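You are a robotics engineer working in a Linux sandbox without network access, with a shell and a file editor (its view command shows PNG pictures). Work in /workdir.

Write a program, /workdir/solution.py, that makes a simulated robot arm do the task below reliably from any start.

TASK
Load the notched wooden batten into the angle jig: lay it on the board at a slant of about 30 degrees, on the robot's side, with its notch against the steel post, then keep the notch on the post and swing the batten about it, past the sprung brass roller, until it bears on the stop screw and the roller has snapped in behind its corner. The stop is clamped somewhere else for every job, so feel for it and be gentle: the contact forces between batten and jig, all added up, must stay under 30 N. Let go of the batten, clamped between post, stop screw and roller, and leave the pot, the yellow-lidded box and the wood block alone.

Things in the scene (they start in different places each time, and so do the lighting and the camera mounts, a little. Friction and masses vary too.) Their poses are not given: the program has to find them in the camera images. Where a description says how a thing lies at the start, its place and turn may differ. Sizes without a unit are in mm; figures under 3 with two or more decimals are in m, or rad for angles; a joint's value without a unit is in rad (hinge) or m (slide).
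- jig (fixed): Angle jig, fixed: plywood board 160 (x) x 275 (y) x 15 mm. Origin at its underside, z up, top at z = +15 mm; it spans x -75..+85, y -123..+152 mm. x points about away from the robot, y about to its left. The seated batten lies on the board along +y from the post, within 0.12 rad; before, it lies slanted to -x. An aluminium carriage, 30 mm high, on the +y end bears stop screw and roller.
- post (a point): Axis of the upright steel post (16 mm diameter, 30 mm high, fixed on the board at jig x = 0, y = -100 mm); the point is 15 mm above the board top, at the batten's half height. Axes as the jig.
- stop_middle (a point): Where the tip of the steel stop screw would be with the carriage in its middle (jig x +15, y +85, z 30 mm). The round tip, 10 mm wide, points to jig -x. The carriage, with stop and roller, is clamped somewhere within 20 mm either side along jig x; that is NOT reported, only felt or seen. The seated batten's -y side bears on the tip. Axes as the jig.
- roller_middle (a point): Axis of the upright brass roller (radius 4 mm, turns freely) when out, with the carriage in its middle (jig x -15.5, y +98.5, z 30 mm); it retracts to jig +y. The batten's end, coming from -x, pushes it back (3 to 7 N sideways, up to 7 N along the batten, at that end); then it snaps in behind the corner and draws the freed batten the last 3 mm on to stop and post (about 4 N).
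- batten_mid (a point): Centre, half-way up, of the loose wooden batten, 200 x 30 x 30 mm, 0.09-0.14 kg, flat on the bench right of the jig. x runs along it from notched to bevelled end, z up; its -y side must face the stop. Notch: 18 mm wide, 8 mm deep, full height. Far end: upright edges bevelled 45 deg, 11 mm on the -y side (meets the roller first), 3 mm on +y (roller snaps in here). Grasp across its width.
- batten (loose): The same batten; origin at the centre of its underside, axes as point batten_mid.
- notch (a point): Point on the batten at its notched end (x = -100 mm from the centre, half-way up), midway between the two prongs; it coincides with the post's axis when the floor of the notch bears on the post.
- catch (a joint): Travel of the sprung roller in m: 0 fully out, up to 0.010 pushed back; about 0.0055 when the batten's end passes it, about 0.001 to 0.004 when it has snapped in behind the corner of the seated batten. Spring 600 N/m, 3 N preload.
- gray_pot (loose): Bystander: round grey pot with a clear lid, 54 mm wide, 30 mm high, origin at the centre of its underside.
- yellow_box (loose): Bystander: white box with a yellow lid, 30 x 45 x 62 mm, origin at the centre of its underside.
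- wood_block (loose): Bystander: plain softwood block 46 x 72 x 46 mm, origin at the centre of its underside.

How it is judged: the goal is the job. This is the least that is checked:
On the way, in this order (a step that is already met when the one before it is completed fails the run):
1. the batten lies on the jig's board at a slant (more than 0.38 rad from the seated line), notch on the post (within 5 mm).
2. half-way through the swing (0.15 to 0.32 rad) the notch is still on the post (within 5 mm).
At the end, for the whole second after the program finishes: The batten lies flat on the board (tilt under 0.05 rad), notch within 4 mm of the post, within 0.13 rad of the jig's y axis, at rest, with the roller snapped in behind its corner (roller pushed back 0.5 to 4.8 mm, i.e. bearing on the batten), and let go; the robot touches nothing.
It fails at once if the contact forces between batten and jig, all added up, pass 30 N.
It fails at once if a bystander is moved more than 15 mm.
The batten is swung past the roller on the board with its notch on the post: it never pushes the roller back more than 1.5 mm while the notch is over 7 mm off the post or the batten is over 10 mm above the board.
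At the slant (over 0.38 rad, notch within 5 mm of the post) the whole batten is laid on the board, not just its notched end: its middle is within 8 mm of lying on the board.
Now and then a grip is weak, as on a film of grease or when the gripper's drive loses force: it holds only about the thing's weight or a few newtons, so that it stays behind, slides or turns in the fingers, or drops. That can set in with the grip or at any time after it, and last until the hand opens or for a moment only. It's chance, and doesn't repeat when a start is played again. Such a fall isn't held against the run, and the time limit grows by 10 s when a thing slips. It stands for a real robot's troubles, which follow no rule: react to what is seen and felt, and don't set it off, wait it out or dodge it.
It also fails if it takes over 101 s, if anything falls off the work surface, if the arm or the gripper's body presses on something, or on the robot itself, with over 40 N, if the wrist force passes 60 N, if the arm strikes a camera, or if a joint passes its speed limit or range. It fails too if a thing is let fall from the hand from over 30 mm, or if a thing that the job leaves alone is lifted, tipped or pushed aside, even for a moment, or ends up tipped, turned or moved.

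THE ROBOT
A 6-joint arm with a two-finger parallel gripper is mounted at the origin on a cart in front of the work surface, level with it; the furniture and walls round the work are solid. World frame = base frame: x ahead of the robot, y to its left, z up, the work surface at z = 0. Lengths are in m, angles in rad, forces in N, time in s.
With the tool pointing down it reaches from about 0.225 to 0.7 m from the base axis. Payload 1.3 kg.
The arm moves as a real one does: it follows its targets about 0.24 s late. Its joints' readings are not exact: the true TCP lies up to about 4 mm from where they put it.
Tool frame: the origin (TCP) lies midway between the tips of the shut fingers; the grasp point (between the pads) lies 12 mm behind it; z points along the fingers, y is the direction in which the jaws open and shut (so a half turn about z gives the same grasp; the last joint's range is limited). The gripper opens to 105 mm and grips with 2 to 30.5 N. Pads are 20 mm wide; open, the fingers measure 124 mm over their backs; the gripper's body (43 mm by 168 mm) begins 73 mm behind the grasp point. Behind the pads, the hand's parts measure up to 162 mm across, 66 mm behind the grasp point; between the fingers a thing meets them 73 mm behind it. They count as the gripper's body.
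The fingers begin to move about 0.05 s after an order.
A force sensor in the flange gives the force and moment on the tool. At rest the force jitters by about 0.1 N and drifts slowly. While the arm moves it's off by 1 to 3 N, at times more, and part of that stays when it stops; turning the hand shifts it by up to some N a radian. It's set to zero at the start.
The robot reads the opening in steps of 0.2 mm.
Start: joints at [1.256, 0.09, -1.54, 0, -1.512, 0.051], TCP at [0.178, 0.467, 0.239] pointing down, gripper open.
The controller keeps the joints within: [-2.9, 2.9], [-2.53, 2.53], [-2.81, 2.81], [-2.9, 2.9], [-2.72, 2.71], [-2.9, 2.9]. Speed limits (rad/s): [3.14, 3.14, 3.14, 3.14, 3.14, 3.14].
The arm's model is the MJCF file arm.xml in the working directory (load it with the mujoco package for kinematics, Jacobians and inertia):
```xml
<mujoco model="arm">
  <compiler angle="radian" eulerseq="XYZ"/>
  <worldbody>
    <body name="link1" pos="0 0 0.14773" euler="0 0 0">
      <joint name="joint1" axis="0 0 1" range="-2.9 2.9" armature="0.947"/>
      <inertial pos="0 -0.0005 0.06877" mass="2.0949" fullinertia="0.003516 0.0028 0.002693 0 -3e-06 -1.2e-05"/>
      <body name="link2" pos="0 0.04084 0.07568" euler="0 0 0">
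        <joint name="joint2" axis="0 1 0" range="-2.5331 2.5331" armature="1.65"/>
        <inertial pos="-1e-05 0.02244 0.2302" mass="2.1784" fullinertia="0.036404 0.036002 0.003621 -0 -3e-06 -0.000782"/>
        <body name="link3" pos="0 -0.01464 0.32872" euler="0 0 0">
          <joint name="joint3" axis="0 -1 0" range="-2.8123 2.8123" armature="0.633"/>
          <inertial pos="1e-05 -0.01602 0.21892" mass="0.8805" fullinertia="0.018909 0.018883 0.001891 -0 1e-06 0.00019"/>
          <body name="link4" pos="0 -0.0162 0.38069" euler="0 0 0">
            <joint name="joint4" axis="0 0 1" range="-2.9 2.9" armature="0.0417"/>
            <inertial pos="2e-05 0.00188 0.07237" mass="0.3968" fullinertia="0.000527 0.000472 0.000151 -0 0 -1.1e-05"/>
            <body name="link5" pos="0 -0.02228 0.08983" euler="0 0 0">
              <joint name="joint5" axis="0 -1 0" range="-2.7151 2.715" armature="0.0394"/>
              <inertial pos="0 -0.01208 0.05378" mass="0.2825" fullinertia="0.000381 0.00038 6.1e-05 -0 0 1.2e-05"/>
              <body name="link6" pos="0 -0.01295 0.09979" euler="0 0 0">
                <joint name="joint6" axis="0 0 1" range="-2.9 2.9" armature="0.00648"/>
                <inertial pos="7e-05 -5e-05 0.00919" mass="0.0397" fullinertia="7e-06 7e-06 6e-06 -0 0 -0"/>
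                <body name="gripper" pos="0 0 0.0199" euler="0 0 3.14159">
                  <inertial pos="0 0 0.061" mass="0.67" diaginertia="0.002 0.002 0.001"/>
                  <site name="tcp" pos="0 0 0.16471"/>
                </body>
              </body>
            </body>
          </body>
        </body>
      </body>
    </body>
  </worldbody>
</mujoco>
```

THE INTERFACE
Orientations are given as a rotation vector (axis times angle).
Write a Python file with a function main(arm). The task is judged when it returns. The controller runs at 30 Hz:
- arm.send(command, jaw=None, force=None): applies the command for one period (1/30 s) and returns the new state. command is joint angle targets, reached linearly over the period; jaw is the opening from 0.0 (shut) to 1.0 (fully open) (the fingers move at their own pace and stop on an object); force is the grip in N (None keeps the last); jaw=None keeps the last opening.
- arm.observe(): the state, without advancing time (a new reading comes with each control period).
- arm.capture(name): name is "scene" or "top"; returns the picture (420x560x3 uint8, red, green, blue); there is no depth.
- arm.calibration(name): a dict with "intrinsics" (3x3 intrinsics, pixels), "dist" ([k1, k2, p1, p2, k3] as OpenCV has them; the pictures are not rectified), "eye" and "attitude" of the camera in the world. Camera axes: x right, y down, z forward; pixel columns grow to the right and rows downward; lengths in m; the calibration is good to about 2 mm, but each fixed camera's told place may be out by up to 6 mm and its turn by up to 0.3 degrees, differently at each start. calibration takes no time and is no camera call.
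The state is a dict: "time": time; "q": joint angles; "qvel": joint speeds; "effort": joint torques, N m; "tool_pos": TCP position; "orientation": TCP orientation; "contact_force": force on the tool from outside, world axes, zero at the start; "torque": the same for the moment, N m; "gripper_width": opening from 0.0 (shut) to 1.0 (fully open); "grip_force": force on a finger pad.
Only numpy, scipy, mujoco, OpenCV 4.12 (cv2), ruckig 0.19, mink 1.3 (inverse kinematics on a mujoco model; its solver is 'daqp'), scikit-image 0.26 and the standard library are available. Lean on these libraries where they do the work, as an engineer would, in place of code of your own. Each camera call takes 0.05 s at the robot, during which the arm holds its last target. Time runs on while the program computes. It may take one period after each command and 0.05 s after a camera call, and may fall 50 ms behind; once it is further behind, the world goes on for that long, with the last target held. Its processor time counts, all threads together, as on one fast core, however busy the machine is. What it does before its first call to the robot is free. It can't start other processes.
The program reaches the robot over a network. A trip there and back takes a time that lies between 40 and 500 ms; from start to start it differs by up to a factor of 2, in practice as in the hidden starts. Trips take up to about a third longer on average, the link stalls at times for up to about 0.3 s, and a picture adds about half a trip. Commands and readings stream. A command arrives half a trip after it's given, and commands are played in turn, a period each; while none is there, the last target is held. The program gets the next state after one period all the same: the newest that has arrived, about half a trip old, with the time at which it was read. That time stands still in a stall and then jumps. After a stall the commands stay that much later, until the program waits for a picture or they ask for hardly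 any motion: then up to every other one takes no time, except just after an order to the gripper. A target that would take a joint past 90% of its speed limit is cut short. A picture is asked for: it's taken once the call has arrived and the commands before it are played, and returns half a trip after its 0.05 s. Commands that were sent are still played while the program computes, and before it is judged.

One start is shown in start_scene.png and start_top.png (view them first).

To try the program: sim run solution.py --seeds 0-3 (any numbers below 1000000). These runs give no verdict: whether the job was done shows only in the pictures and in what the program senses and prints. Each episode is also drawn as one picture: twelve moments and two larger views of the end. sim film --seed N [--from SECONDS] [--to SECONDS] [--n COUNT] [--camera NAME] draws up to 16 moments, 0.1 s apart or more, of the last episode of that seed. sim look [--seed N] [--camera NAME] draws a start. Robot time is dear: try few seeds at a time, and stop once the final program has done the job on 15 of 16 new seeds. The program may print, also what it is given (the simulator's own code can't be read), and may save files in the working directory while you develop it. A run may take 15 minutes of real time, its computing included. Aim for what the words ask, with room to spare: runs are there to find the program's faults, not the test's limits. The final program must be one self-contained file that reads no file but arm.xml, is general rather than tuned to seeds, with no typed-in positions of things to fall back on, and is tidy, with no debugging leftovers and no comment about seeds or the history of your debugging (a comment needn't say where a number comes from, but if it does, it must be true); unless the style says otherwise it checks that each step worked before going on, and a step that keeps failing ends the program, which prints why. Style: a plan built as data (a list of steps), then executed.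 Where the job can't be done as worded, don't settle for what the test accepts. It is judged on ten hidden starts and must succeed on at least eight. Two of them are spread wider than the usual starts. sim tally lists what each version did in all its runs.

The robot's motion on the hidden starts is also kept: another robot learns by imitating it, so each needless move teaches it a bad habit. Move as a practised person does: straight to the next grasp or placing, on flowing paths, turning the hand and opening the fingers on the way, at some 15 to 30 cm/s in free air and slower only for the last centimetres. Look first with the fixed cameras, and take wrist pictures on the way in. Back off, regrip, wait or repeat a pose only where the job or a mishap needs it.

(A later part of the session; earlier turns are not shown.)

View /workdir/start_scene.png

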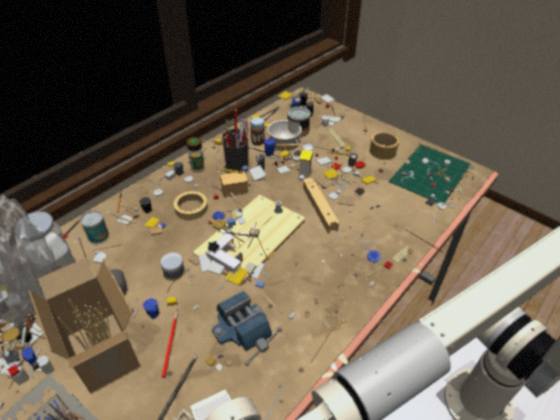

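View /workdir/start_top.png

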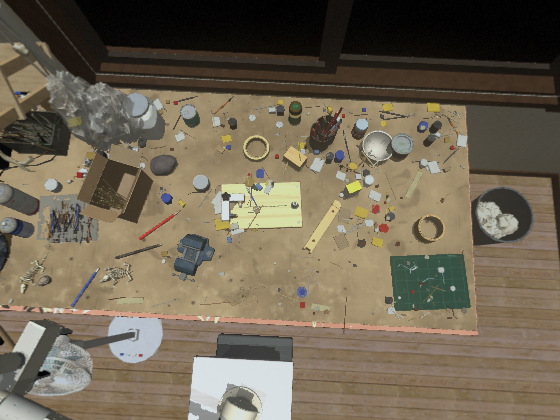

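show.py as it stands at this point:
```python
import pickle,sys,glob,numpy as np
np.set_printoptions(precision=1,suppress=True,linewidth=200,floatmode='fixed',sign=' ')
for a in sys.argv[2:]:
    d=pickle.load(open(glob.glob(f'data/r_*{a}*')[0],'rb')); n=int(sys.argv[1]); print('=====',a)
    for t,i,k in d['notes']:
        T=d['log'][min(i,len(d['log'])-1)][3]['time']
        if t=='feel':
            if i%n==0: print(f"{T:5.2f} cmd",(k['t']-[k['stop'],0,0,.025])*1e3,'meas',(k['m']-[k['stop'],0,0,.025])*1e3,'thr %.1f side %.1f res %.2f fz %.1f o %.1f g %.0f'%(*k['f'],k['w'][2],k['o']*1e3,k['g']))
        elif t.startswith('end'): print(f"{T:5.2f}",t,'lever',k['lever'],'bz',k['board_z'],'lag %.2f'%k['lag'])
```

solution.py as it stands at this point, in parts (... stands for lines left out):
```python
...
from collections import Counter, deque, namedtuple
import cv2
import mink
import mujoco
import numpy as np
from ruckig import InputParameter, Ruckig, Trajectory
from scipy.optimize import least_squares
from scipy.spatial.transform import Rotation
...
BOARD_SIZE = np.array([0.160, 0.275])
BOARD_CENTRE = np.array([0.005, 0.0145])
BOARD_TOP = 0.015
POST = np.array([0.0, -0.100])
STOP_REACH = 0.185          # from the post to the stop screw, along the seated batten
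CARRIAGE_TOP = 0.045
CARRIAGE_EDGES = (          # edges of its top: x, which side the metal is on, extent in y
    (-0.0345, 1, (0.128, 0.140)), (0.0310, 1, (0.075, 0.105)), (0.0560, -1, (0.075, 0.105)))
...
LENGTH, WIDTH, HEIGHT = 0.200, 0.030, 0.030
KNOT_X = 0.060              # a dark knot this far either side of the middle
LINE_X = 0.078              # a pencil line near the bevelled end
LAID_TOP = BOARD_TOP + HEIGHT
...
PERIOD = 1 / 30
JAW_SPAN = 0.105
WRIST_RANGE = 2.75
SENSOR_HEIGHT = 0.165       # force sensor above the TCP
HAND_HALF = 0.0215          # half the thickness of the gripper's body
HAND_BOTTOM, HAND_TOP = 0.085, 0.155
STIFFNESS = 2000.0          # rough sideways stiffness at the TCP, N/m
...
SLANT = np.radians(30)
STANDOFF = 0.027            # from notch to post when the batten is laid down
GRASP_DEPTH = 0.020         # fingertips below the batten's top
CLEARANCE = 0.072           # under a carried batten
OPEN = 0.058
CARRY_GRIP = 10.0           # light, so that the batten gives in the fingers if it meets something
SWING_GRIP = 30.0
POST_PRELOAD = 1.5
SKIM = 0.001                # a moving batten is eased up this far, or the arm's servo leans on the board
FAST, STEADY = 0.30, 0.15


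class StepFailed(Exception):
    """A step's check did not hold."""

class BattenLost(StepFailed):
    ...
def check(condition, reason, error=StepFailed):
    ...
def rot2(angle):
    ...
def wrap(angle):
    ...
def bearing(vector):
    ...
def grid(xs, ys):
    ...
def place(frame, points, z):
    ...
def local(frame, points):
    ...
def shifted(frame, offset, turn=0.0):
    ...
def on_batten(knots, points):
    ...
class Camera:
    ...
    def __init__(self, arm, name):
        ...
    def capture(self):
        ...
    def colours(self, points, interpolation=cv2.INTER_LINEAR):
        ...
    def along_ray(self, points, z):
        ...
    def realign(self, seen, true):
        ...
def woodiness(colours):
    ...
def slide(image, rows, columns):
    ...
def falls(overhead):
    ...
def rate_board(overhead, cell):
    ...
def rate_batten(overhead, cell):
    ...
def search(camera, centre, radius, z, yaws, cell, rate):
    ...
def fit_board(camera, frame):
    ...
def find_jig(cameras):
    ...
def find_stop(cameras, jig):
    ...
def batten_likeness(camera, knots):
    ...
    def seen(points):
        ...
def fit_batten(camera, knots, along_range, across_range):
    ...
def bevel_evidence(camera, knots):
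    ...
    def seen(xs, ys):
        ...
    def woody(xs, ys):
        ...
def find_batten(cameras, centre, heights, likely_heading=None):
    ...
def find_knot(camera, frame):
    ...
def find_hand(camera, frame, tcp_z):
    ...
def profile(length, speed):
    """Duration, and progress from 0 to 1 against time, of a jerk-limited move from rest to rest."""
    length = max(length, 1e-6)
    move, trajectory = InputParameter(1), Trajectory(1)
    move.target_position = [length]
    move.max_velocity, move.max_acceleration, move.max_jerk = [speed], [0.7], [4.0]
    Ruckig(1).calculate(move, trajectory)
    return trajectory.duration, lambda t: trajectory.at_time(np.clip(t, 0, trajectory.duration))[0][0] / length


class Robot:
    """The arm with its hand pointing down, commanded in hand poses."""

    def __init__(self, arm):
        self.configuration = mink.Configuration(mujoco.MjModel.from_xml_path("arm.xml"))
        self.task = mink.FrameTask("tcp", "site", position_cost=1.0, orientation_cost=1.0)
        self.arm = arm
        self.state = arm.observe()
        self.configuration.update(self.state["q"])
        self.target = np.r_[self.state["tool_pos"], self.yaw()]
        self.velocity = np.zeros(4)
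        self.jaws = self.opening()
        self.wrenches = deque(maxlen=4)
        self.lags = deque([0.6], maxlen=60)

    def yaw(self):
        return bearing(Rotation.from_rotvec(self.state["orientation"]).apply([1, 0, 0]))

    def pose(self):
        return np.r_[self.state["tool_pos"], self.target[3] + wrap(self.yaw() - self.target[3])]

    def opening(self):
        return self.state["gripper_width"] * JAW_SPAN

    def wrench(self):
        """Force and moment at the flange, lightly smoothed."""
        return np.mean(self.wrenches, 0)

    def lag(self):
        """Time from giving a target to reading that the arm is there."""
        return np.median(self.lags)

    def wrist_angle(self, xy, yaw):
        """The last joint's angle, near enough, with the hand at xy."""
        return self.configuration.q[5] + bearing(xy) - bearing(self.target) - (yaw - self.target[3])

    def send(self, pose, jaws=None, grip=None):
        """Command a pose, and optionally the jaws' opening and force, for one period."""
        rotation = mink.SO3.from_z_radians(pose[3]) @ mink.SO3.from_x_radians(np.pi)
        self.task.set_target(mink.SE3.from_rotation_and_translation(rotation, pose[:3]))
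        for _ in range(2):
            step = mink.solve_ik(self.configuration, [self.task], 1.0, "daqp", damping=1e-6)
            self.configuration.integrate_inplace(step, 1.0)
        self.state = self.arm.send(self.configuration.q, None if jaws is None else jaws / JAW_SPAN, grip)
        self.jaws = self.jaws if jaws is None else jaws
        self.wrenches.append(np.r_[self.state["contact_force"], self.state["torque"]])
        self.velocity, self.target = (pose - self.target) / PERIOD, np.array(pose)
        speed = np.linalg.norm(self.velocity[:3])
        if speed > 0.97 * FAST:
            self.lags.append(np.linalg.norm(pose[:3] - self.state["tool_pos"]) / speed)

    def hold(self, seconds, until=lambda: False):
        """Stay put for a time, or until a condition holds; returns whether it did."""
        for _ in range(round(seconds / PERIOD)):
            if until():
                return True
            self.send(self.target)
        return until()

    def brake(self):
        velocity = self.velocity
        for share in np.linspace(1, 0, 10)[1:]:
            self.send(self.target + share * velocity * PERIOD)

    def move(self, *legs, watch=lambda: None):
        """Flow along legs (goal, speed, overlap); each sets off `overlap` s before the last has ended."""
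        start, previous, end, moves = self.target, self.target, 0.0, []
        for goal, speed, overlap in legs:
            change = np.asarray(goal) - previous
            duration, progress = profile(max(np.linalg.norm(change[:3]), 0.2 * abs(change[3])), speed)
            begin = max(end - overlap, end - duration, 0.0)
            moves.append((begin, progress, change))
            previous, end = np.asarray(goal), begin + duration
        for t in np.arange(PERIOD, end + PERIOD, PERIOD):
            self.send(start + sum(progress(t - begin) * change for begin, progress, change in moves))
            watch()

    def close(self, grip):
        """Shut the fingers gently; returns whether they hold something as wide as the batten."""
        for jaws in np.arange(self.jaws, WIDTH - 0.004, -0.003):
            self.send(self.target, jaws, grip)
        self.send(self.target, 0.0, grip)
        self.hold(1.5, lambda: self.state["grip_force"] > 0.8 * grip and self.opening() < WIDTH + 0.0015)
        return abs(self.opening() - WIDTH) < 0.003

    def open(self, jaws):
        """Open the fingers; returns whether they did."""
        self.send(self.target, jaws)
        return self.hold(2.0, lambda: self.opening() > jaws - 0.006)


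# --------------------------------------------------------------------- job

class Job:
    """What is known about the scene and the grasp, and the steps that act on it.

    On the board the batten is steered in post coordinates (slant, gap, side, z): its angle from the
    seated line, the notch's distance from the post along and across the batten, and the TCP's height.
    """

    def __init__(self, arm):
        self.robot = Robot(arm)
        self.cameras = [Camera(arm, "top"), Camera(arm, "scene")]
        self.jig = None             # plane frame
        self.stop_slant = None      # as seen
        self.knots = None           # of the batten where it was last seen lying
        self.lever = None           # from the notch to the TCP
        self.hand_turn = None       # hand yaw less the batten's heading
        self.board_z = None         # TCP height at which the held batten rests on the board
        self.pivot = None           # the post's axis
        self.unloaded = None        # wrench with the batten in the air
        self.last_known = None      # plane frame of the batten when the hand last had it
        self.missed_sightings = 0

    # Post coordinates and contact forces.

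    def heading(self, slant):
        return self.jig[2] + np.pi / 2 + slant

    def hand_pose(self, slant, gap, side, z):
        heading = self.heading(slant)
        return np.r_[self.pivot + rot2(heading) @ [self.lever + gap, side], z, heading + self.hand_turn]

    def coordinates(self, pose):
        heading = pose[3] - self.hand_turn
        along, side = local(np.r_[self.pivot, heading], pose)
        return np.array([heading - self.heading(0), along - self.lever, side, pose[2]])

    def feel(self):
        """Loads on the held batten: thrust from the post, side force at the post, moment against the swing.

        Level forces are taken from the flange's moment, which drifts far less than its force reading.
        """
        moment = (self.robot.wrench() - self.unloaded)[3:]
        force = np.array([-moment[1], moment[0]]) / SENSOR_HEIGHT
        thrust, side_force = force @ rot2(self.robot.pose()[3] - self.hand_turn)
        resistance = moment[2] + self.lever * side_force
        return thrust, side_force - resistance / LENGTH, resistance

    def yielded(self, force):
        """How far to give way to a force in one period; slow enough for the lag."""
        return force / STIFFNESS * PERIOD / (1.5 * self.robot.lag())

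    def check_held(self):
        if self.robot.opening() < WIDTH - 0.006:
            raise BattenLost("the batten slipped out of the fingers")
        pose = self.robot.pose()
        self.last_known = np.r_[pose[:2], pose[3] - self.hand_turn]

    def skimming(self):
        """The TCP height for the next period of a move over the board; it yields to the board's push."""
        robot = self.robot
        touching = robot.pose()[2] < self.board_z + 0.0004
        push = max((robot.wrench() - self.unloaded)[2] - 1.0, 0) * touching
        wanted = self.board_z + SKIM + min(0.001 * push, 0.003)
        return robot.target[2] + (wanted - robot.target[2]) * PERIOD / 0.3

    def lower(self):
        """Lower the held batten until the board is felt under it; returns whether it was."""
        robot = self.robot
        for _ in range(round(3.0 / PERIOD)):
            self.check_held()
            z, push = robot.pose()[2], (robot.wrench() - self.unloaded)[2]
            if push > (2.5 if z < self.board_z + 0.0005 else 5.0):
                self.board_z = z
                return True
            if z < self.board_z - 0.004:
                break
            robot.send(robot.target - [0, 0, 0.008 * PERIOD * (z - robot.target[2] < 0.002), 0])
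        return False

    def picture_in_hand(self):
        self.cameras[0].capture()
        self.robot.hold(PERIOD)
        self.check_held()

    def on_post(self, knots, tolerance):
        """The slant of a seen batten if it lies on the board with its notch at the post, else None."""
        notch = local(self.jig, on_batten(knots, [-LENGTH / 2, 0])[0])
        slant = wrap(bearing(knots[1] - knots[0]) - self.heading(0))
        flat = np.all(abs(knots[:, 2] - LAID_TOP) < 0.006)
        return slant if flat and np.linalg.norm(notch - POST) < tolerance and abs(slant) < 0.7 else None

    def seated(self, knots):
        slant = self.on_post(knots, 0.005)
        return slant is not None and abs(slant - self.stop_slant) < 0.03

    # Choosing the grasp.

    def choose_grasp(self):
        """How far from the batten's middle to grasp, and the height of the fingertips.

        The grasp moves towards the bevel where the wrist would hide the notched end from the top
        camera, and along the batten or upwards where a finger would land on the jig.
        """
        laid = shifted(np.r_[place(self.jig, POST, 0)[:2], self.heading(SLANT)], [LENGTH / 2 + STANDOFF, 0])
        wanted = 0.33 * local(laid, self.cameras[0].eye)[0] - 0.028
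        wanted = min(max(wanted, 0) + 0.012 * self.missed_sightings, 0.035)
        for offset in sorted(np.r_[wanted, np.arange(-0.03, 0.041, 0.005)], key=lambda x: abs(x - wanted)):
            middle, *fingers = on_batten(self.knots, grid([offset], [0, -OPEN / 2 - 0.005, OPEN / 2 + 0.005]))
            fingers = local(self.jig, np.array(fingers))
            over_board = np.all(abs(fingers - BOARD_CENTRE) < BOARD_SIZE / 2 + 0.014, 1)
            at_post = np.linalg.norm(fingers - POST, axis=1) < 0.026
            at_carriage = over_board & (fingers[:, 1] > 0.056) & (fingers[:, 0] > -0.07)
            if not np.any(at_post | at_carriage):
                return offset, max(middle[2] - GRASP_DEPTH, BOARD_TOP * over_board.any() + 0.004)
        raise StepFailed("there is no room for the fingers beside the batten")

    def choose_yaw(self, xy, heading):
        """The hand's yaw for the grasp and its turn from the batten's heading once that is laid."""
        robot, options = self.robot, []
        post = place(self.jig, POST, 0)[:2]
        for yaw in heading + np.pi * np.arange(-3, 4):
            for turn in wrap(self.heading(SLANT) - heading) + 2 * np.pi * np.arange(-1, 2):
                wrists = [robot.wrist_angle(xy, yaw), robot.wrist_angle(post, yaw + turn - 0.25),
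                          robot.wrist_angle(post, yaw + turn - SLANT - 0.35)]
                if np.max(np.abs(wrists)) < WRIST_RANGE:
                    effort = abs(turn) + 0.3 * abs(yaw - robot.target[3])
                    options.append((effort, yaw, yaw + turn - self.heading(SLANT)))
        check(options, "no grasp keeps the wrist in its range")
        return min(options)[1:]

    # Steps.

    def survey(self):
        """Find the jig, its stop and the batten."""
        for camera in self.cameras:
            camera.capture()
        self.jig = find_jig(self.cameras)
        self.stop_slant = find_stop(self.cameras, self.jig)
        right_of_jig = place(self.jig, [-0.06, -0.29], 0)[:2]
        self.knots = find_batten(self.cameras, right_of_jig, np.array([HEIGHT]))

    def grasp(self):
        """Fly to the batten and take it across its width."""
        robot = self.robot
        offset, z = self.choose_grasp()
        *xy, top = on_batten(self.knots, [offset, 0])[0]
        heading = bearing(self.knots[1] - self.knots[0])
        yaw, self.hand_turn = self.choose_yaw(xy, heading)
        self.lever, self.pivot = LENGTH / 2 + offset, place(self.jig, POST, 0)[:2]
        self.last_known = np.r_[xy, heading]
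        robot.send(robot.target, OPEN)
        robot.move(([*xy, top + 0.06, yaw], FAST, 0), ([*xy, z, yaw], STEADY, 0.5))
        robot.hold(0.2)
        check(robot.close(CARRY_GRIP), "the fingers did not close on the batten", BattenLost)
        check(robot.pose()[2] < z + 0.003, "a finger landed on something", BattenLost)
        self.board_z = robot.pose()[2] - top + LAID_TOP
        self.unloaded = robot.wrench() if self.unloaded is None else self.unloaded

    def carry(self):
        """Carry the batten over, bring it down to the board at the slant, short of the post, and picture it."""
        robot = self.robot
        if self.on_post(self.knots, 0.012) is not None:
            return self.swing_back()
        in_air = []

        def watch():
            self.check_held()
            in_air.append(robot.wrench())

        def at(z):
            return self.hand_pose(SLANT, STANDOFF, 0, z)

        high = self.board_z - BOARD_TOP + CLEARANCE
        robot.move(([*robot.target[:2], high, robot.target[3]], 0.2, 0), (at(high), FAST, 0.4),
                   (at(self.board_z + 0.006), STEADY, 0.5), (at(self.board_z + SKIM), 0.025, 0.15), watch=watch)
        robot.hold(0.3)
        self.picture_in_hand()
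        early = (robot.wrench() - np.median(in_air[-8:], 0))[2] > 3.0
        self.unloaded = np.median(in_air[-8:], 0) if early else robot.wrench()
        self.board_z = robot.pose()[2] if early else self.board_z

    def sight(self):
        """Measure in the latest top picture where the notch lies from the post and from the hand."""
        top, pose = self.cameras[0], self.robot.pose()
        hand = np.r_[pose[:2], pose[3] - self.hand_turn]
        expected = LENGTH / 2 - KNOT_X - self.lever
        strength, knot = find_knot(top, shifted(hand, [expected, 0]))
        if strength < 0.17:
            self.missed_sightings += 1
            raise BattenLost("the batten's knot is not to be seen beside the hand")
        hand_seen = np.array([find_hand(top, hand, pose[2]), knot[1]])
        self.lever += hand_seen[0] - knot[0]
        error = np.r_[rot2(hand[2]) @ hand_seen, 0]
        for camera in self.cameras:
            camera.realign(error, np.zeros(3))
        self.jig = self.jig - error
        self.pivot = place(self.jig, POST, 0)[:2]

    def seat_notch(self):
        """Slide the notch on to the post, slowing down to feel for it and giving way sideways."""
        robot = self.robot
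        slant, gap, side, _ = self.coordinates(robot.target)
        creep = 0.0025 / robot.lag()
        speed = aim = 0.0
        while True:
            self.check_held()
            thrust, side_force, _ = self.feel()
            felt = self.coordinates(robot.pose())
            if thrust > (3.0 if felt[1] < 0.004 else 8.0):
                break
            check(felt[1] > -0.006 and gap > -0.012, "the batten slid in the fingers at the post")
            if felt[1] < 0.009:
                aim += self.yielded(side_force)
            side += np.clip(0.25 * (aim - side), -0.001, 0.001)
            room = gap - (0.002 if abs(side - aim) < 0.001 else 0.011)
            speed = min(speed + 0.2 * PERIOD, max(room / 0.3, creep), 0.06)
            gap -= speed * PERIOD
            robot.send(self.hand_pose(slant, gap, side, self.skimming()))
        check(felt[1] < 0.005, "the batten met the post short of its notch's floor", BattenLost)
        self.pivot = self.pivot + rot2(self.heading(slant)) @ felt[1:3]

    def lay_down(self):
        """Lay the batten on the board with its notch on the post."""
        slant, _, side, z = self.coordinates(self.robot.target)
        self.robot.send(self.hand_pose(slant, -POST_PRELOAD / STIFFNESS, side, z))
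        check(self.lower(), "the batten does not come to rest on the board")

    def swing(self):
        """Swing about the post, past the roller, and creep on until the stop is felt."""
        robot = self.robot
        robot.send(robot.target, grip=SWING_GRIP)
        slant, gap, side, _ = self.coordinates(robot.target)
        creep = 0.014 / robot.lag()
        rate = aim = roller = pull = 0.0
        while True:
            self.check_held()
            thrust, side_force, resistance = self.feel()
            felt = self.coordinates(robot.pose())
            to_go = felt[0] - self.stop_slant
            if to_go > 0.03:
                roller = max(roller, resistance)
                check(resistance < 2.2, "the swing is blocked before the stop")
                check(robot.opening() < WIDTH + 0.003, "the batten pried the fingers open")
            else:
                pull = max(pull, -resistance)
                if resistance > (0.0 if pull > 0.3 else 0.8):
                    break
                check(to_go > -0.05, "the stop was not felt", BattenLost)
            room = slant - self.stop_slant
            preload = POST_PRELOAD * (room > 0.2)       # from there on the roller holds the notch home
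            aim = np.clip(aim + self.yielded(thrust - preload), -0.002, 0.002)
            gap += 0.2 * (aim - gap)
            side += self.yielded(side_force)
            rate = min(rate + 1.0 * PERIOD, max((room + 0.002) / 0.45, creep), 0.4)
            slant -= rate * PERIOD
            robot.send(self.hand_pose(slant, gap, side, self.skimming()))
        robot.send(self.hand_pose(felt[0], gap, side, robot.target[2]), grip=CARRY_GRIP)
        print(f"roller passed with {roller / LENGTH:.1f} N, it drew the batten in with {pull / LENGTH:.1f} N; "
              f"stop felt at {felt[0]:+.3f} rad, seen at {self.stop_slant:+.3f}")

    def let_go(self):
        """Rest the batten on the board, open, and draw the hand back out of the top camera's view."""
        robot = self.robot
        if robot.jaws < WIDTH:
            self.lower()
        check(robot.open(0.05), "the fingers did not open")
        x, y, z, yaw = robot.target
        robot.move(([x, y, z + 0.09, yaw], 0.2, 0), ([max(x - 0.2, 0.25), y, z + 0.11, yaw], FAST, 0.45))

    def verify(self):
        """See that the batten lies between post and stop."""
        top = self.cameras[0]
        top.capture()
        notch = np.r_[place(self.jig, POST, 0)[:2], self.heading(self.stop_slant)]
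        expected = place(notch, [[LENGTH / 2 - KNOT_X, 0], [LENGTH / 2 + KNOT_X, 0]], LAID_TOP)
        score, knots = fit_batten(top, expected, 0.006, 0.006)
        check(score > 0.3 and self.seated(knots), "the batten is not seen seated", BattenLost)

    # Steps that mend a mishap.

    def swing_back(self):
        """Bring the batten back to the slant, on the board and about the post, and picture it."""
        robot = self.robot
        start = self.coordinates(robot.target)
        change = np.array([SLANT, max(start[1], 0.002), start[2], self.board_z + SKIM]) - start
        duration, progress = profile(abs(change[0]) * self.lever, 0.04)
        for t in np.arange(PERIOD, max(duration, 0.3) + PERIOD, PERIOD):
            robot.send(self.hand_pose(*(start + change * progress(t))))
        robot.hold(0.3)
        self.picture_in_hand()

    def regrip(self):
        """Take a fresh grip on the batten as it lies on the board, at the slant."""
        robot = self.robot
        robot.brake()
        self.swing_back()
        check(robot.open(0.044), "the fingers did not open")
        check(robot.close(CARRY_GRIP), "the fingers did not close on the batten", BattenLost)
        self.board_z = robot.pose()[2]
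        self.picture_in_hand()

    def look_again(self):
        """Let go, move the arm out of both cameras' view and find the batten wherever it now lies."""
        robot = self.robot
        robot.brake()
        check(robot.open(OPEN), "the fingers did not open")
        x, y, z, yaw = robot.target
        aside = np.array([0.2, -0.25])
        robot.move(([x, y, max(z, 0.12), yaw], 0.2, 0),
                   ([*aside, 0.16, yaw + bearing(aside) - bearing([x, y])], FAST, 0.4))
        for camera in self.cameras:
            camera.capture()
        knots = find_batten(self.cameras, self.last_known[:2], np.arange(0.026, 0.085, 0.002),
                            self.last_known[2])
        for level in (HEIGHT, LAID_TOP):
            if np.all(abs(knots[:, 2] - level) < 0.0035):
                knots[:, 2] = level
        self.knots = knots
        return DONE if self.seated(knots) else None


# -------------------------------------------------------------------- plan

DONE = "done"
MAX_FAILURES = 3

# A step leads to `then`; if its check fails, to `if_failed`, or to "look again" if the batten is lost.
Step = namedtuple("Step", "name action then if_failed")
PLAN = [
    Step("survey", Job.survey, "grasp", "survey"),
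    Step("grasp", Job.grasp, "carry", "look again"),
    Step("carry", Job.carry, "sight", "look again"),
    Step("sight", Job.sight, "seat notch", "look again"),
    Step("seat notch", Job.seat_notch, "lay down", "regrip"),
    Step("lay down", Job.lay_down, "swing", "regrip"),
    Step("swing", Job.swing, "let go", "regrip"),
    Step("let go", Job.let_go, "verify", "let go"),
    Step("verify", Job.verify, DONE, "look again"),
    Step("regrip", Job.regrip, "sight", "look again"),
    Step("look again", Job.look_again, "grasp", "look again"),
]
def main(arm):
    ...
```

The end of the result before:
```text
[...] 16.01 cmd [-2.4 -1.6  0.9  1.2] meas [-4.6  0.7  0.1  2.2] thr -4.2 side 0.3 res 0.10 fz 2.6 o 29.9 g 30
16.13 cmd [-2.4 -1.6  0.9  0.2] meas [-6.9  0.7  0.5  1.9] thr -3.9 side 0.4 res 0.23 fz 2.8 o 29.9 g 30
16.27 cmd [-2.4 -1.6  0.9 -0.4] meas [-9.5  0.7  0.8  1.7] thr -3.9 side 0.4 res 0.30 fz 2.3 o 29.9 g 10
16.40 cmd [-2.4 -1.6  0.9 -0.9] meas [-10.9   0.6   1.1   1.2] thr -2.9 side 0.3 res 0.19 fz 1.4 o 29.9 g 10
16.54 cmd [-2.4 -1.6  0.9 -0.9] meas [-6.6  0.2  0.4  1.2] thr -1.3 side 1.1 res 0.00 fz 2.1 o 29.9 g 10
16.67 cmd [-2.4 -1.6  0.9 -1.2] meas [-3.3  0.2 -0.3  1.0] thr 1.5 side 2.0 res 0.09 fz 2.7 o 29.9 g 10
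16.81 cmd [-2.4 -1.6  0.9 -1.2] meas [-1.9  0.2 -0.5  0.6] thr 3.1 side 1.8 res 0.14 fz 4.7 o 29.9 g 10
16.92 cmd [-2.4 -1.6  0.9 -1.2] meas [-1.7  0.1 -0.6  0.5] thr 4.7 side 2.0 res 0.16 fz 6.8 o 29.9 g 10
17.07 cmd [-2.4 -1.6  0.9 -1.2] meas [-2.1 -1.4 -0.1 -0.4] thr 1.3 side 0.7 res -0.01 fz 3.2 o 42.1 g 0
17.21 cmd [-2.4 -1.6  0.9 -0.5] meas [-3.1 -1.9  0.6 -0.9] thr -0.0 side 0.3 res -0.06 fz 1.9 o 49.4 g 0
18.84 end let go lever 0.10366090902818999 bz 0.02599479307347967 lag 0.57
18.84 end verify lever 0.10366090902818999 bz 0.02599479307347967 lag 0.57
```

```bash
cd /workdir; cat > ed.py <<'E'
s=open('solution.py').read()
def rep(a,b):
    global s
    assert s.count(a)==1,a
    s=s.replace(a,b)
def between(a,b,new):
    global s
    i=s.index(a); j=s.index(b,i); s=s[:i]+new+s[j:]
def save(): open('solution.py','w').write(s)
E
python - <<'E'
exec(open('ed.py').read())
rep("POST_PRELOAD = 1.5\n","REST_GRIP = 5.0             # caps the hand's share of the load on the clamped batten\nPOST_PRELOAD = 1.5\n")
rep("SKIM = 0.001 ","SKIM = 0.0008")
rep("min(0.001 * push, 0.003)","min(0.0006 * push, 0.002)")
rep('''            if push > (2.5 if z < self.board_z + 0.0005 else 5.0):
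''','''            post_friction = 0.4 * max(self.feel()[0], 0)
            if push > (2.0 + post_friction if z < self.board_z + 0.0004 else 6.0):
''')
rep('''creep = 0.0025 / robot.lag()''','''creep = 0.003 / robot.lag()''')
rep('''            room = gap - (0.002 if abs(side - aim) < 0.001 else 0.011)
            speed = min(speed + 0.2 * PERIOD, max(room / 0.3, creep), 0.06)
''','''            room = gap - (0.001 if abs(side - aim) < 0.001 else 0.011)
            speed = min(speed + 0.2 * PERIOD, max(room / 0.25, creep), 0.06)
''')
rep("self.hand_pose(slant, -POST_PRELOAD / STIFFNESS, side, z)","self.hand_pose(slant, 0.0005, side, z)")
rep("rate = aim = roller = pull = 0.0","rate = roller = pull = 0.0")
between("            preload = POST_PRELOAD","            side += self.yielded(side_force)\n","""            if room > 0.15:         # from there on the roller holds the notch on the post
                gap = np.clip(gap + self.yielded(thrust - POST_PRELOAD), -0.002, 0.0015)
""")
rep("(room + 0.002) / 0.45","(room + 0.008) / 0.4")
rep("robot.send(self.hand_pose(felt[0], gap, side, robot.target[2]), grip=CARRY_GRIP)","robot.send(self.hand_pose(felt[0] + 0.004, *felt[1:3], robot.target[2]), grip=REST_GRIP)")
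save()
E
cat > summ.py <<'E'
import pickle,sys,glob,numpy as np
for a in sys.argv[1:]:
    d=pickle.load(open(glob.glob(f'data/r_*{a}*')[0],'rb')); ph=None; best={}; snapped=False; ex={}
    for t,i,k in d['notes']:
        if t=='feel' and ph not in('carry','grasp','sight'):
            thr,side,res=k['f']; fz=max(k['w'][2],0); g=k['m'][0]-k['stop']
            if ph=='swing' and g<.03 and res<-.2: snapped=True
            if k['o']>.036: continue
            if snapped: tot=6.5+max(res/.185+4.3,0)+max(4.8+thr,0)+abs(side)+fz; p='stop' if ph=='swing' else 'rest'
            elif ph=='swing' and g<.14:
                Ra=min(7,3+abs(res)/.2) if g>.07 else 7; tot=np.hypot(Ra,res/.2)+max(Ra+thr,0)+abs(side)+fz; p='roller'
            else: tot=abs(thr)+abs(side)+fz*1.1; p='post'
            best[p]=max(best.get(p,0),tot)
            if ph=='swing': ex['hmax']=max(ex.get('hmax',0),k['m'][3]-bz); ex['gmax']=max(ex.get('gmax',0),k['m'][1])
            if ph=='seat notch': ex['gap']=k['m'][1]; ex['side']=k['m'][2]
        elif t.startswith('end'):
            if t=='end let go': ex['endh']=k['board_z']-bz
            if t=='end lay down': ex['dz']=k['board_z']-bz
            if k['board_z'] is not None: bz=k['board_z']
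            lag=k['lag']
        elif t!='feel': ph=t; snapped&=t in('swing','let go')
    print(a,'lag %.2f'%lag,{k:round(float(v)) for k,v in best.items()},{k:round(float(v)*1e3,1) for k,v in ex.items()})
E
cat > go.sh <<'E'
cat solution.py devlog.py $2 > dev.py; sim run dev.py --seeds $1 | grep -v -e drawn -e printed: | sed 's/peaks.*limit)://' | tee out.txt; python summ.py $(grep -o '[0-9]\{4\}\.[0-9]*\.pkl' out.txt)
E
bash go.sh 18-25;  python show.py 4 $(grep -o '[0-9]\{4\}\.[0-9]*\.pkl' out.txt | sed -n '1p')
```

```text
seed 18: ran (25.97 s, 0.28 s of it while the program computed)
   {'wrist_N': 8.58, 'joint_speed': 0.37}
    lay down: the batten does not come to rest on the board
    roller passed with 6.0 N, it drew the batten in with 3.8 N; stop felt at -0.110 rad, seen at -0.105
    the batten is seated
    log data/r_1799218436.829.pkl
seed 19: ran (33.31 s, 0.29 s of it while the program computed)
   {'wrist_N': 9.38, 'joint_speed': 0.26}
    lay down: the batten does not come to rest on the board
    lay down: the batten does not come to rest on the board
    seat notch: the batten slid in the fingers at the post
    lay down: the batten does not come to rest on the board
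    giving up: 'lay down' failed 3 times
    log data/r_1799218446.208.pkl
seed 20: ran (17.19 s, 0.23 s of it while the program computed)
   {'wrist_N': 12.62, 'joint_speed': 0.62}
    roller passed with 4.6 N, it drew the batten in with 2.3 N; stop felt at +0.009 rad, seen at +0.011
    the batten is seated
    log data/r_1799218430.182.pkl
seed 21: ran (28.72 s, 0.23 s of it while the program computed)
   {'wrist_N': 9.53, 'joint_speed': 0.59}
    lay down: the batten does not come to rest on the board
    lay down: the batten does not come to rest on the board
    lay down: the batten does not come to rest on the board
    giving up: 'lay down' failed 3 times
    log data/r_1799218436.899.pkl
seed 22: ran (18.92 s, 0.24 s of it while the program computed)
   {'wrist_N': 17.24, 'joint_speed': 0.41}
    roller passed with 4.3 N, it drew the batten in with 3.1 N; stop felt at -0.003 rad, seen at +0.003
    the batten is seated
    log data/r_1799218443.048.pkl
seed 23: ran (27.05 s, 0.23 s of it while the program computed)
   {'wrist_N': 8.76, 'joint_speed': 0.36}
    lay down: the batten does not come to rest on the board
    lay down: the batten does not come to rest on the board
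    lay down: the batten does not come to rest on the board
    giving up: 'lay down' failed 3 times
    log data/r_1799218454.108.pkl
seed 24: ran (18.23 s, 0.23 s of it while the program computed)
   {'wrist_N': 11.87, 'joint_speed': 0.63}
    roller passed with 4.8 N, it drew the batten in with 3.9 N; stop felt at -0.038 rad, seen at -0.024
    the batten is seated
    log data/r_1799218451.353.pkl
seed 25: ran (17.56 s, 0.24 s of it while the program computed)
   {'wrist_N': 14.93, 'joint_speed': 0.47}
    roller passed with 2.2 N, it drew the batten in with 0.6 N; stop felt at +0.093 rad, seen at +0.103
    the batten is seated
    log data/r_1799218455.904.pkl
8 run
8436.829.pkl lag 0.53 {'post': 16, 'roller': 21, 'stop': 14, 'rest': 16} {'gap': -1.7, 'side': 0.0, 'dz': 0.4, 'hmax': 2.2, 'gmax': 0.4, 'endh': 0.3}
8446.208.pkl lag 0.52 {'post': 16} {'gap': -0.8, 'side': 0.0, 'dz': 0.0}
8430.182.pkl lag 0.41 {'post': 21, 'roller': 21, 'stop': 15, 'rest': 25} {'gap': -0.1, 'side': 0.2, 'dz': -0.1, 'hmax': 1.9, 'gmax': 0.8, 'endh': 0.3}
8436.899.pkl lag 0.40 {'post': 15} {'gap': -0.7, 'side': 0.8, 'dz': 0.0}
8443.048.pkl lag 0.38 {'post': 29, 'roller': 21, 'stop': 15, 'rest': 27} {'gap': -0.4, 'side': -0.0, 'dz': 0.0, 'hmax': 2.5, 'gmax': 0.8, 'endh': 0.3}
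8454.108.pkl lag 0.33 {'post': 15} {'gap': -1.4, 'side': -0.2, 'dz': 0.0}
8451.353.pkl lag 0.35 {'post': 21, 'roller': 20, 'stop': 16, 'rest': 18} {'gap': -1.9, 'side': 0.0, 'dz': 0.1, 'hmax': 2.0, 'gmax': 0.3, 'endh': 0.1}
8455.904.pkl lag 0.38 {'post': 26, 'roller': 15} {'gap': -1.5, 'side': 0.1, 'dz': 0.1, 'hmax': 2.4, 'gmax': 0.5, 'endh': 0.3}
===== 8436.829.pkl
 0.66 end survey lever None bz None lag 0.60
 5.60 end grasp lever 0.1 bz 0.025853764443315056 lag 0.53
 8.53 cmd [629.0  27.0  -0.0   2.1] meas [ 605.5   22.4    0.7   33.2] thr 0.1 side -0.9 res 0.15 fz -2.3 o 29.9 g 10
 8.66 cmd [629.0  27.0  -0.0   1.7] meas [ 620.9   25.2    0.4   17.5] thr 0.0 side -0.8 res 0.15 fz -2.5 o 29.9 g 10
 8.80 cmd [629.0  27.0  -0.0   1.7] meas [ 626.4   26.3    0.1    8.5] thr -0.0 side -0.8 res 0.15 fz -1.9 o 29.9 g 10
 9.17 cmd [629.0  27.0  -0.0   1.7] meas [628.0  26.6  -0.1   4.6] thr -0.0 side -0.9 res 0.15 fz -2.2 o 29.9 g 10
 9.21 end carry lever 0.1 bz 0.025853764443315056 lag 0.53
 9.21 end sight lever 0.09566508165040696 bz 0.025853764443315056 lag 0.53
 9.31 cmd [629.0  34.2  -0.6   1.7] meas [628.9  35.4  -1.6   1.9] thr 0.0 side 0.0 res 0.00 fz 0.4 o 29.9 g 10
 9.44 cmd [629.0  29.3  -0.2   1.7] meas [629.0  35.5  -1.6   1.8] thr 0.0 side 0.0 res -0.00 fz 0.5 o 29.9 g 10
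 9.57 cmd [629.0  21.5  -0.1   1.7] meas [631.2  35.5  -1.7   1.6] thr 0.0 side 0.0 res -0.00 fz 0.5 o 29.9 g 10
 9.70 cmd [629.0  13.6  -0.0   1.7] meas [632.4  33.3  -0.4   0.6] thr 0.0 side -0.0 res -0.01 fz 1.1 o 29.9 g 10
 9.84 cmd [629.0   8.1  -0.0   1.9] meas [ 631.2   27.0    0.1    0.6] thr 0.2 side -0.1 res -0.03 fz 2.2 o 29.9 g 10
 9.97 cmd [629.0   5.0  -0.0   2.0] meas [ 629.6   19.3    0.5    0.7] thr -0.1 side 0.0 res -0.03 fz 1.7 o 29.9 g 10
10.10 cmd [629.0   3.3  -0.0   1.9] meas [ 628.7   13.6    0.7    0.8] thr -0.1 side 0.1 res -0.02 fz 0.7 o 29.9 g 10
10.22 cmd [629.0   2.3  -0.0   1.8] meas [ 628.5    7.8    0.5    1.3] thr 0.0 side 0.0 res -0.02 fz 0.3 o 29.9 g 10
10.38 cmd [ 629.0    1.5    0.0    1.8] meas [ 628.7    4.9    0.2    1.6] thr 0.0 side 0.1 res -0.02 fz -0.0 o 29.9 g 10
10.50 cmd [ 629.0    0.8    0.0    1.7] meas [ 628.9    3.4    0.1    1.7] thr 0.0 side 0.1 res -0.03 fz 0.1 o 29.9 g 10
10.64 cmd [ 629.0    0.0    0.0    1.7] meas [ 629.0    2.4    0.0    1.7] thr 0.1 side 0.1 res -0.03 fz -0.0 o 29.9 g 10
10.78 cmd [629.0  -0.7   0.0   1.7] meas [ 629.1    1.4    0.0    1.7] thr 0.1 side 0.1 res -0.03 fz -0.1 o 29.9 g 10
10.90 cmd [629.0  -1.5   0.0   1.7] meas [ 629.1    0.6    0.0    1.7] thr 0.1 side 0.1 res -0.03 fz 0.0 o 29.9 g 10
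11.04 cmd [629.0  -2.2   0.0   1.7] meas [629.0  -0.2   0.0   1.7] thr 0.1 side 0.1 res -0.03 fz 0.1 o 29.9 g 10
11.17 cmd [629.0  -3.0   0.0   1.7] meas [629.0  -1.0   0.0   1.7] thr 0.0 side 0.1 res -0.01 fz 0.0 o 29.9 g 10
11.31 cmd [629.0  -3.7   0.0   1.7] meas [629.5  -1.3   0.0   1.6] thr 1.2 side -0.0 res -0.02 fz 0.5 o 29.9 g 10
11.40 end seat notch lever 0.09566508165040696 bz 0.025853764443315056 lag 0.53
11.43 cmd [ 629.0    0.5    0.0    1.7] meas [630.3  -0.0  -0.0   1.5] thr 3.7 side 0.3 res -0.02 fz 1.6 o 29.9 g 10
11.55 cmd [ 629.0    0.5    0.0    0.6] meas [630.4  -0.0  -0.0   1.4] thr 5.8 side 0.6 res -0.02 fz 2.4 o 29.9 g 10
11.69 cmd [629.0   0.5   0.0  -0.5] meas [630.6  -0.0  -0.0   1.3] thr 6.7 side 0.6 res -0.02 fz 2.6 o 29.9 g 10
11.83 cmd [629.0   0.5   0.0  -0.7] meas [629.9  -0.0  -0.0   1.3] thr 6.7 side 0.4 res -0.02 fz 2.6 o 29.9 g 10
11.97 cmd [629.0   0.5   0.0  -1.0] meas [628.4  -0.0  -0.1   1.2] thr 6.5 side 0.8 res -0.02 fz 2.4 o 29.9 g 10
12.11 cmd [629.0   0.5   0.0  -1.0] meas [627.7  -0.0  -0.1   1.2] thr 7.2 side 1.6 res 0.00 fz 2.3 o 29.9 g 10
12.23 cmd [629.0   0.5   0.0  -1.0] meas [627.5  -0.0  -0.2   1.1] thr 7.4 side 2.0 res 0.01 fz 2.3 o 29.9 g 10
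12.37 cmd [629.0   0.5   0.0  -1.0] meas [627.5  -0.0  -0.2   1.0] thr 7.4 side 1.8 res 0.00 fz 2.3 o 29.9 g 10
12.51 cmd [629.0   0.5   0.0  -1.0] meas [627.5  -0.0  -0.2   1.0] thr 7.5 side 1.8 res 0.01 fz 2.3 o 29.9 g 10
12.63 cmd [629.0   0.5   0.0  -1.0] meas [627.5  -0.0  -0.2   1.0] thr 7.4 side 2.0 res 0.01 fz 2.4 o 29.9 g 10
12.78 cmd [629.0   0.5   0.0  -1.0] meas [627.5  -0.0  -0.2   1.0] thr 7.4 side 1.9 res 0.01 fz 2.4 o 29.9 g 10
12.91 cmd [629.0   0.5   0.0  -1.0] meas [627.5  -0.0  -0.2   1.0] thr 7.4 side 1.9 res 0.01 fz 2.4 o 29.9 g 10
13.02 cmd [629.0   0.5   0.0  -1.0] meas [627.5  -0.0  -0.2   1.0] thr 7.4 side 1.9 res 0.01 fz 2.4 o 29.9 g 10
13.17 cmd [629.0   0.5   0.0  -1.0] meas [627.5  -0.0  -0.2   1.0] thr 7.4 side 2.0 res 0.01 fz 2.2 o 29.9 g 10
13.31 cmd [629.0   0.5   0.0  -1.0] meas [627.5  -0.0  -0.2   1.0] thr 7.4 side 2.0 res 0.01 fz 2.4 o 29.9 g 10
13.36 cmd [629.0   0.5   0.0  -1.0] meas [627.5  -0.0  -0.2   1.0] thr 7.4 side 2.0 res 0.01 fz 2.6 o 29.9 g 10
13.57 cmd [629.0   0.5   0.0  -1.0] meas [627.5  -0.0  -0.2   1.0] thr 7.4 side 2.0 res 0.01 fz 2.5 o 29.9 g 10
13.70 cmd [629.0   0.5   0.0  -1.0] meas [627.5  -0.0  -0.2   1.0] thr 7.4 side 2.0 res 0.01 fz 2.5 o 29.9 g 10
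13.83 cmd [629.0   0.5   0.0  -1.0] meas [627.5  -0.0  -0.2   1.0] thr 7.4 side 2.0 res 0.01 fz 2.5 o 29.9 g 10
13.97 cmd [629.0   0.5   0.0  -1.0] meas [627.5  -0.0  -0.2   1.0] thr 7.4 side 2.0 res 0.01 fz 2.6 o 29.9 g 10
14.10 cmd [629.0   0.5   0.0  -1.0] meas [627.5  -0.0  -0.2   1.0] thr 7.4 side 2.0 res 0.01 fz 2.5 o 29.9 g 10
14.24 cmd [629.0   0.5   0.0  -1.0] meas [627.5  -0.0  -0.2   1.0] thr 7.4 side 1.9 res 0.01 fz 2.4 o 29.9 g 10
14.37 cmd [629.0   0.5   0.0  -1.0] meas [627.5  -0.0  -0.2   1.0] thr 7.4 side 1.9 res 0.01 fz 2.3 o 29.9 g 10
14.43 end lay down lever 0.09566508165040696 bz 0.025853764443315056 lag 0.53
14.50 cmd [629.0   0.5   0.0  -1.0] meas [627.5  -0.0  -0.2   1.0] thr 7.4 side 2.0 res 0.01 fz 2.4 o 29.9 g 10
14.62 cmd [629.0   0.5   0.0  -1.0] meas [627.5  -0.0  -0.2   1.0] thr 7.4 side 2.0 res 0.01 fz 2.3 o 29.9 g 10
14.77 cmd [ 629.0    2.0    0.0    1.7] meas [627.5  -0.0  -0.2   1.0] thr 7.4 side 2.0 res 0.01 fz 2.5 o 29.9 g 10
14.90 cmd [ 629.0    2.0    0.0    1.7] meas [627.5  -0.0  -0.2   1.0] thr 7.4 side 2.0 res 0.01 fz 2.5 o 29.9 g 10
15.04 cmd [ 629.0    2.0    0.0    1.7] meas [627.5  -0.0  -0.3   1.0] thr 6.4 side 1.7 res 0.00 fz 2.0 o 29.9 g 10
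15.17 cmd [ 629.0    2.0    0.0    1.7] meas [627.0   0.0  -0.3   1.0] thr 3.7 side 1.1 res -0.01 fz 0.8 o 29.9 g 10
15.31 cmd [ 629.0    2.0    0.0    1.7] meas [627.6   0.1  -0.1   0.8] thr 1.2 side 0.1 res -0.04 fz 0.6 o 29.9 g 10
15.68 cmd [ 629.0    2.0    0.0    1.7] meas [ 629.1    1.6    0.3    1.1] thr 0.1 side 0.0 res -0.03 fz 0.3 o 29.9 g 10
15.81 cmd [ 629.0    2.0    0.0    1.7] meas [629.3   1.7  -0.0   1.6] thr 0.1 side 0.1 res -0.01 fz 0.5 o 32.6 g 0
15.95 cmd [ 629.0    2.0    0.0    1.7] meas [629.5   1.7  -0.2   1.9] thr 0.1 side 0.1 res -0.02 fz 1.4 o 43.3 g 0
16.07 cmd [ 629.0    2.0    0.0    1.7] meas [629.3   1.7  -0.1   2.0] thr 0.1 side 0.1 res -0.02 fz 1.5 o 44.0 g 0
16.22 cmd [ 629.0    2.0    0.0    1.7] meas [629.2   1.8  -0.2   2.0] thr 0.1 side 0.1 res -0.02 fz 1.5 o 35.6 g 0
16.57 cmd [ 629.0    2.0    0.0    1.7] meas [629.1   1.8  -0.2   2.0] thr -0.0 side 0.1 res 0.00 fz 1.6 o 29.9 g 10
16.57 end regrip lever 0.09566508165040696 bz 0.026954404021672734 lag 0.53
16.57 end sight lever 0.09611315960029868 bz 0.026954404021672734 lag 0.53
16.70 cmd [629.0  -0.5   0.3   2.2] meas [ 629.0    0.1    0.8    2.0] thr -0.4 side 0.1 res 0.00 fz 1.6 o 29.9 g 10
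16.83 cmd [629.0  -1.3   0.1   2.5] meas [ 629.1    0.1    0.8    2.0] thr -0.4 side 0.1 res 0.00 fz 1.3 o 29.9 g 10
16.98 cmd [629.0  -2.0   0.1   2.7] meas [ 629.0    0.1    0.8    2.0] thr -0.4 side 0.1 res -0.01 fz 1.5 o 29.9 g 10
17.10 cmd [629.0  -2.8   0.0   2.8] meas [ 628.9    0.3    1.2    2.0] thr -0.4 side -0.2 res -0.05 fz 1.3 o 29.9 g 10
17.24 cmd [629.0  -3.5   0.0   2.8] meas [ 630.3    0.2    0.7    2.6] thr -0.1 side 0.0 res -0.00 fz 0.5 o 29.9 g 10
17.38 cmd [629.0  -4.3   0.0   2.8] meas [629.9  -1.0   0.0   3.6] thr 0.2 side 0.4 res -0.02 fz -0.1 o 29.9 g 10
17.49 cmd [629.0  -5.0   0.1   2.8] meas [629.4  -1.7   0.0   3.2] thr 1.7 side 0.7 res -0.01 fz 0.7 o 29.9 g 10
17.56 end seat notch lever 0.09611315960029868 bz 0.026954404021672734 lag 0.53
17.63 cmd [ 629.0    0.5    0.0    2.5] meas [629.9  -0.0  -0.1   2.8] thr 4.6 side 1.1 res -0.01 fz 2.2 o 29.9 g 10
17.77 cmd [ 629.0    0.5    0.0    1.4] meas [630.3  -0.0  -0.1   2.4] thr 6.7 side 1.0 res -0.02 fz 2.7 o 29.9 g 10
17.91 cmd [ 629.0    0.5    0.0    0.4] meas [630.2  -0.0  -0.1   2.4] thr 7.3 side 1.0 res -0.01 fz 2.9 o 29.9 g 10
18.03 cmd [ 629.0    0.5    0.0    0.4] meas [628.3  -0.0  -0.1   2.4] thr 5.6 side 0.9 res -0.01 fz 2.2 o 29.9 g 10
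18.17 cmd [ 629.0    0.5    0.0    0.4] meas [626.8  -0.0  -0.2   2.4] thr 5.9 side 1.9 res 0.03 fz 2.7 o 29.9 g 10
18.31 cmd [ 629.0    0.5    0.0    0.1] meas [626.4  -0.0  -0.2   2.4] thr 6.4 side 2.6 res 0.08 fz 4.0 o 29.9 g 10
18.43 cmd [ 629.0    0.5    0.0    0.1] meas [626.3  -0.0  -0.3   2.4] thr 6.7 side 2.9 res 0.11 fz 4.8 o 29.9 g 10
18.48 end lay down lever 0.09611315960029868 bz 0.027353860886774432 lag 0.53
18.57 cmd [ 625.7    0.7    0.2    1.2] meas [626.2  -0.0  -0.3   2.3] thr 6.9 side 3.0 res 0.12 fz 5.1 o 29.9 g 10
18.71 cmd [ 605.7    1.2    0.4    2.7] meas [626.1  -0.1  -0.3   2.3] thr 7.1 side 3.0 res 0.08 fz 4.9 o 29.9 g 30
18.83 cmd [ 567.9    1.5    0.7    3.6] meas [625.0  -0.0  -0.2   2.3] thr 6.6 side 2.6 res 0.10 fz 4.7 o 29.9 g 30
18.97 cmd [ 515.7    1.5    0.8    3.9] meas [ 613.6    0.0    0.3    2.4] thr 3.4 side 0.1 res 0.00 fz 0.9 o 29.9 g 30
19.10 cmd [ 462.3    1.5    0.8    3.6] meas [ 586.2    0.1    1.4    2.7] thr 1.0 side -0.1 res 0.00 fz 0.2 o 29.9 g 30
19.23 cmd [ 409.0    1.4    0.8    3.5] meas [ 550.8    0.2    1.3    3.5] thr 0.1 side 0.1 res -0.01 fz -0.1 o 29.9 g 30
19.38 cmd [ 355.7    1.3    0.8    3.3] meas [ 496.0    0.3    1.2    3.7] thr 0.1 side 0.1 res -0.01 fz -0.6 o 29.9 g 30
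19.50 cmd [ 302.3    1.2    0.8    3.3] meas [ 447.4    0.2    1.1    3.6] thr 0.1 side 0.0 res -0.01 fz 0.4 o 29.9 g 30
19.63 cmd [ 249.0    1.1    0.8    3.2] meas [ 391.2    0.1    1.1    3.4] thr 0.0 side 0.1 res -0.02 fz -0.3 o 29.9 g 30
19.77 cmd [ 195.7    0.9    0.8    3.2] meas [ 341.3    0.1    1.1    3.3] thr 0.2 side 0.1 res -0.01 fz 0.3 o 29.9 g 30
19.91 cmd [ 142.3    0.8    0.8    3.2] meas [ 284.8    0.0    1.1    3.2] thr 0.6 side 0.2 res -0.01 fz 0.5 o 29.9 g 30
20.03 cmd [ 98.1   0.8   0.9   3.2] meas [ 234.9    0.0    1.1    3.1] thr 0.9 side 0.4 res -0.01 fz 0.3 o 29.9 g 30
20.18 cmd [ 66.9   0.8   0.9   3.2] meas [ 181.9    0.0    1.1    3.0] thr 1.2 side 0.4 res -0.01 fz 0.5 o 29.9 g 30
20.31 cmd [ 44.9   0.8   0.9   3.2] meas [135.9  -0.0   1.0   3.0] thr 1.0 side 0.3 res 0.16 fz 0.8 o 29.9 g 30
20.43 cmd [ 29.4   0.8   0.9   3.4] meas [98.5 -0.1  2.0  2.6] thr 0.3 side -1.3 res 1.20 fz 3.0 o 29.9 g 30
20.57 cmd [ 18.4   0.8   0.8   3.5] meas [63.4 -0.0  1.3  2.7] thr -2.5 side 0.2 res 0.19 fz 0.3 o 29.9 g 30
20.70 cmd [ 10.6   0.8   0.9   3.3] meas [ 43.0   0.0   1.1   2.9] thr -4.4 side 0.4 res 0.19 fz 0.1 o 29.9 g 30
20.82 cmd [ 5.2  0.8  0.9  3.3] meas [ 28.9   0.0   1.0   3.0] thr -4.9 side 0.2 res 0.16 fz -0.5 o 29.9 g 30
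20.96 cmd [ 1.3  0.8  0.9  3.2] meas [ 16.1   0.1   0.7   3.2] thr -5.1 side 0.1 res -0.03 fz -0.7 o 29.9 g 30
21.11 cmd [-2.2  0.8  0.9  3.2] meas [ 7.4  0.2 -0.6  4.3] thr -5.4 side -0.3 res -0.70 fz -2.0 o 29.9 g 30
21.23 cmd [-5.7  0.8  0.9  3.2] meas [ 3.2  0.3 -0.8  4.4] thr -5.0 side 0.3 res -0.52 fz -0.4 o 29.9 g 30
21.38 cmd [-9.2  0.8  0.9  3.2] meas [ 0.3  0.3 -0.3  4.2] thr -4.8 side -0.1 res -0.29 fz 0.7 o 29.9 g 30
21.50 cmd [-12.8   0.8   0.9   3.2] meas [-2.7  0.4  0.1  4.0] thr -4.6 side -0.0 res -0.09 fz 1.4 o 29.9 g 30
21.60 end swing lever 0.09611315960029868 bz 0.027353860886774432 lag 0.53
21.64 cmd [-0.2  0.4  0.4  2.9] meas [-5.3  0.4  0.5  3.9] thr -4.3 side 0.2 res 0.13 fz 2.1 o 29.9 g 30
21.77 cmd [-0.2  0.4  0.4  1.8] meas [-9.1  0.4  1.1  3.3] thr -4.7 side 0.1 res 0.20 fz 1.5 o 29.9 g 5
21.89 cmd [-0.2  0.4  0.4  1.0] meas [-8.4  0.4  1.0  3.1] thr -4.8 side 0.3 res 0.10 fz 1.3 o 29.9 g 5
22.03 cmd [-0.2  0.4  0.4  1.0] meas [-3.6  0.3  0.2  3.2] thr -4.6 side 0.2 res -0.10 fz 0.9 o 29.9 g 5
22.18 cmd [-0.2  0.4  0.4  0.8] meas [-1.1  0.3 -0.3  2.7] thr -4.9 side 0.2 res 0.06 fz 1.3 o 29.9 g 5
22.30 cmd [-0.2  0.4  0.4  0.5] meas [-0.5  0.3 -0.4  2.6] thr -4.9 side 0.4 res 0.14 fz 2.0 o 29.9 g 5
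22.44 cmd [-0.2  0.4  0.4  0.5] meas [-0.2  0.3 -0.5  2.6] thr -5.0 side 0.5 res 0.19 fz 2.3 o 29.9 g 5
22.57 cmd [-0.2  0.4  0.4  0.5] meas [-1.3  1.4 -0.8  2.2] thr -1.3 side 0.2 res 0.03 fz 1.9 o 42.3 g 0
22.71 cmd [-0.2  0.4  0.4  1.2] meas [-1.2  1.5 -0.8  1.9] thr 0.1 side 0.1 res -0.02 fz 1.2 o 49.4 g 0
24.34 end let go lever 0.09611315960029868 bz 0.027636063139494474 lag 0.53
24.34 end verify lever 0.09611315960029868 bz 0.027636063139494474 lag 0.53
```

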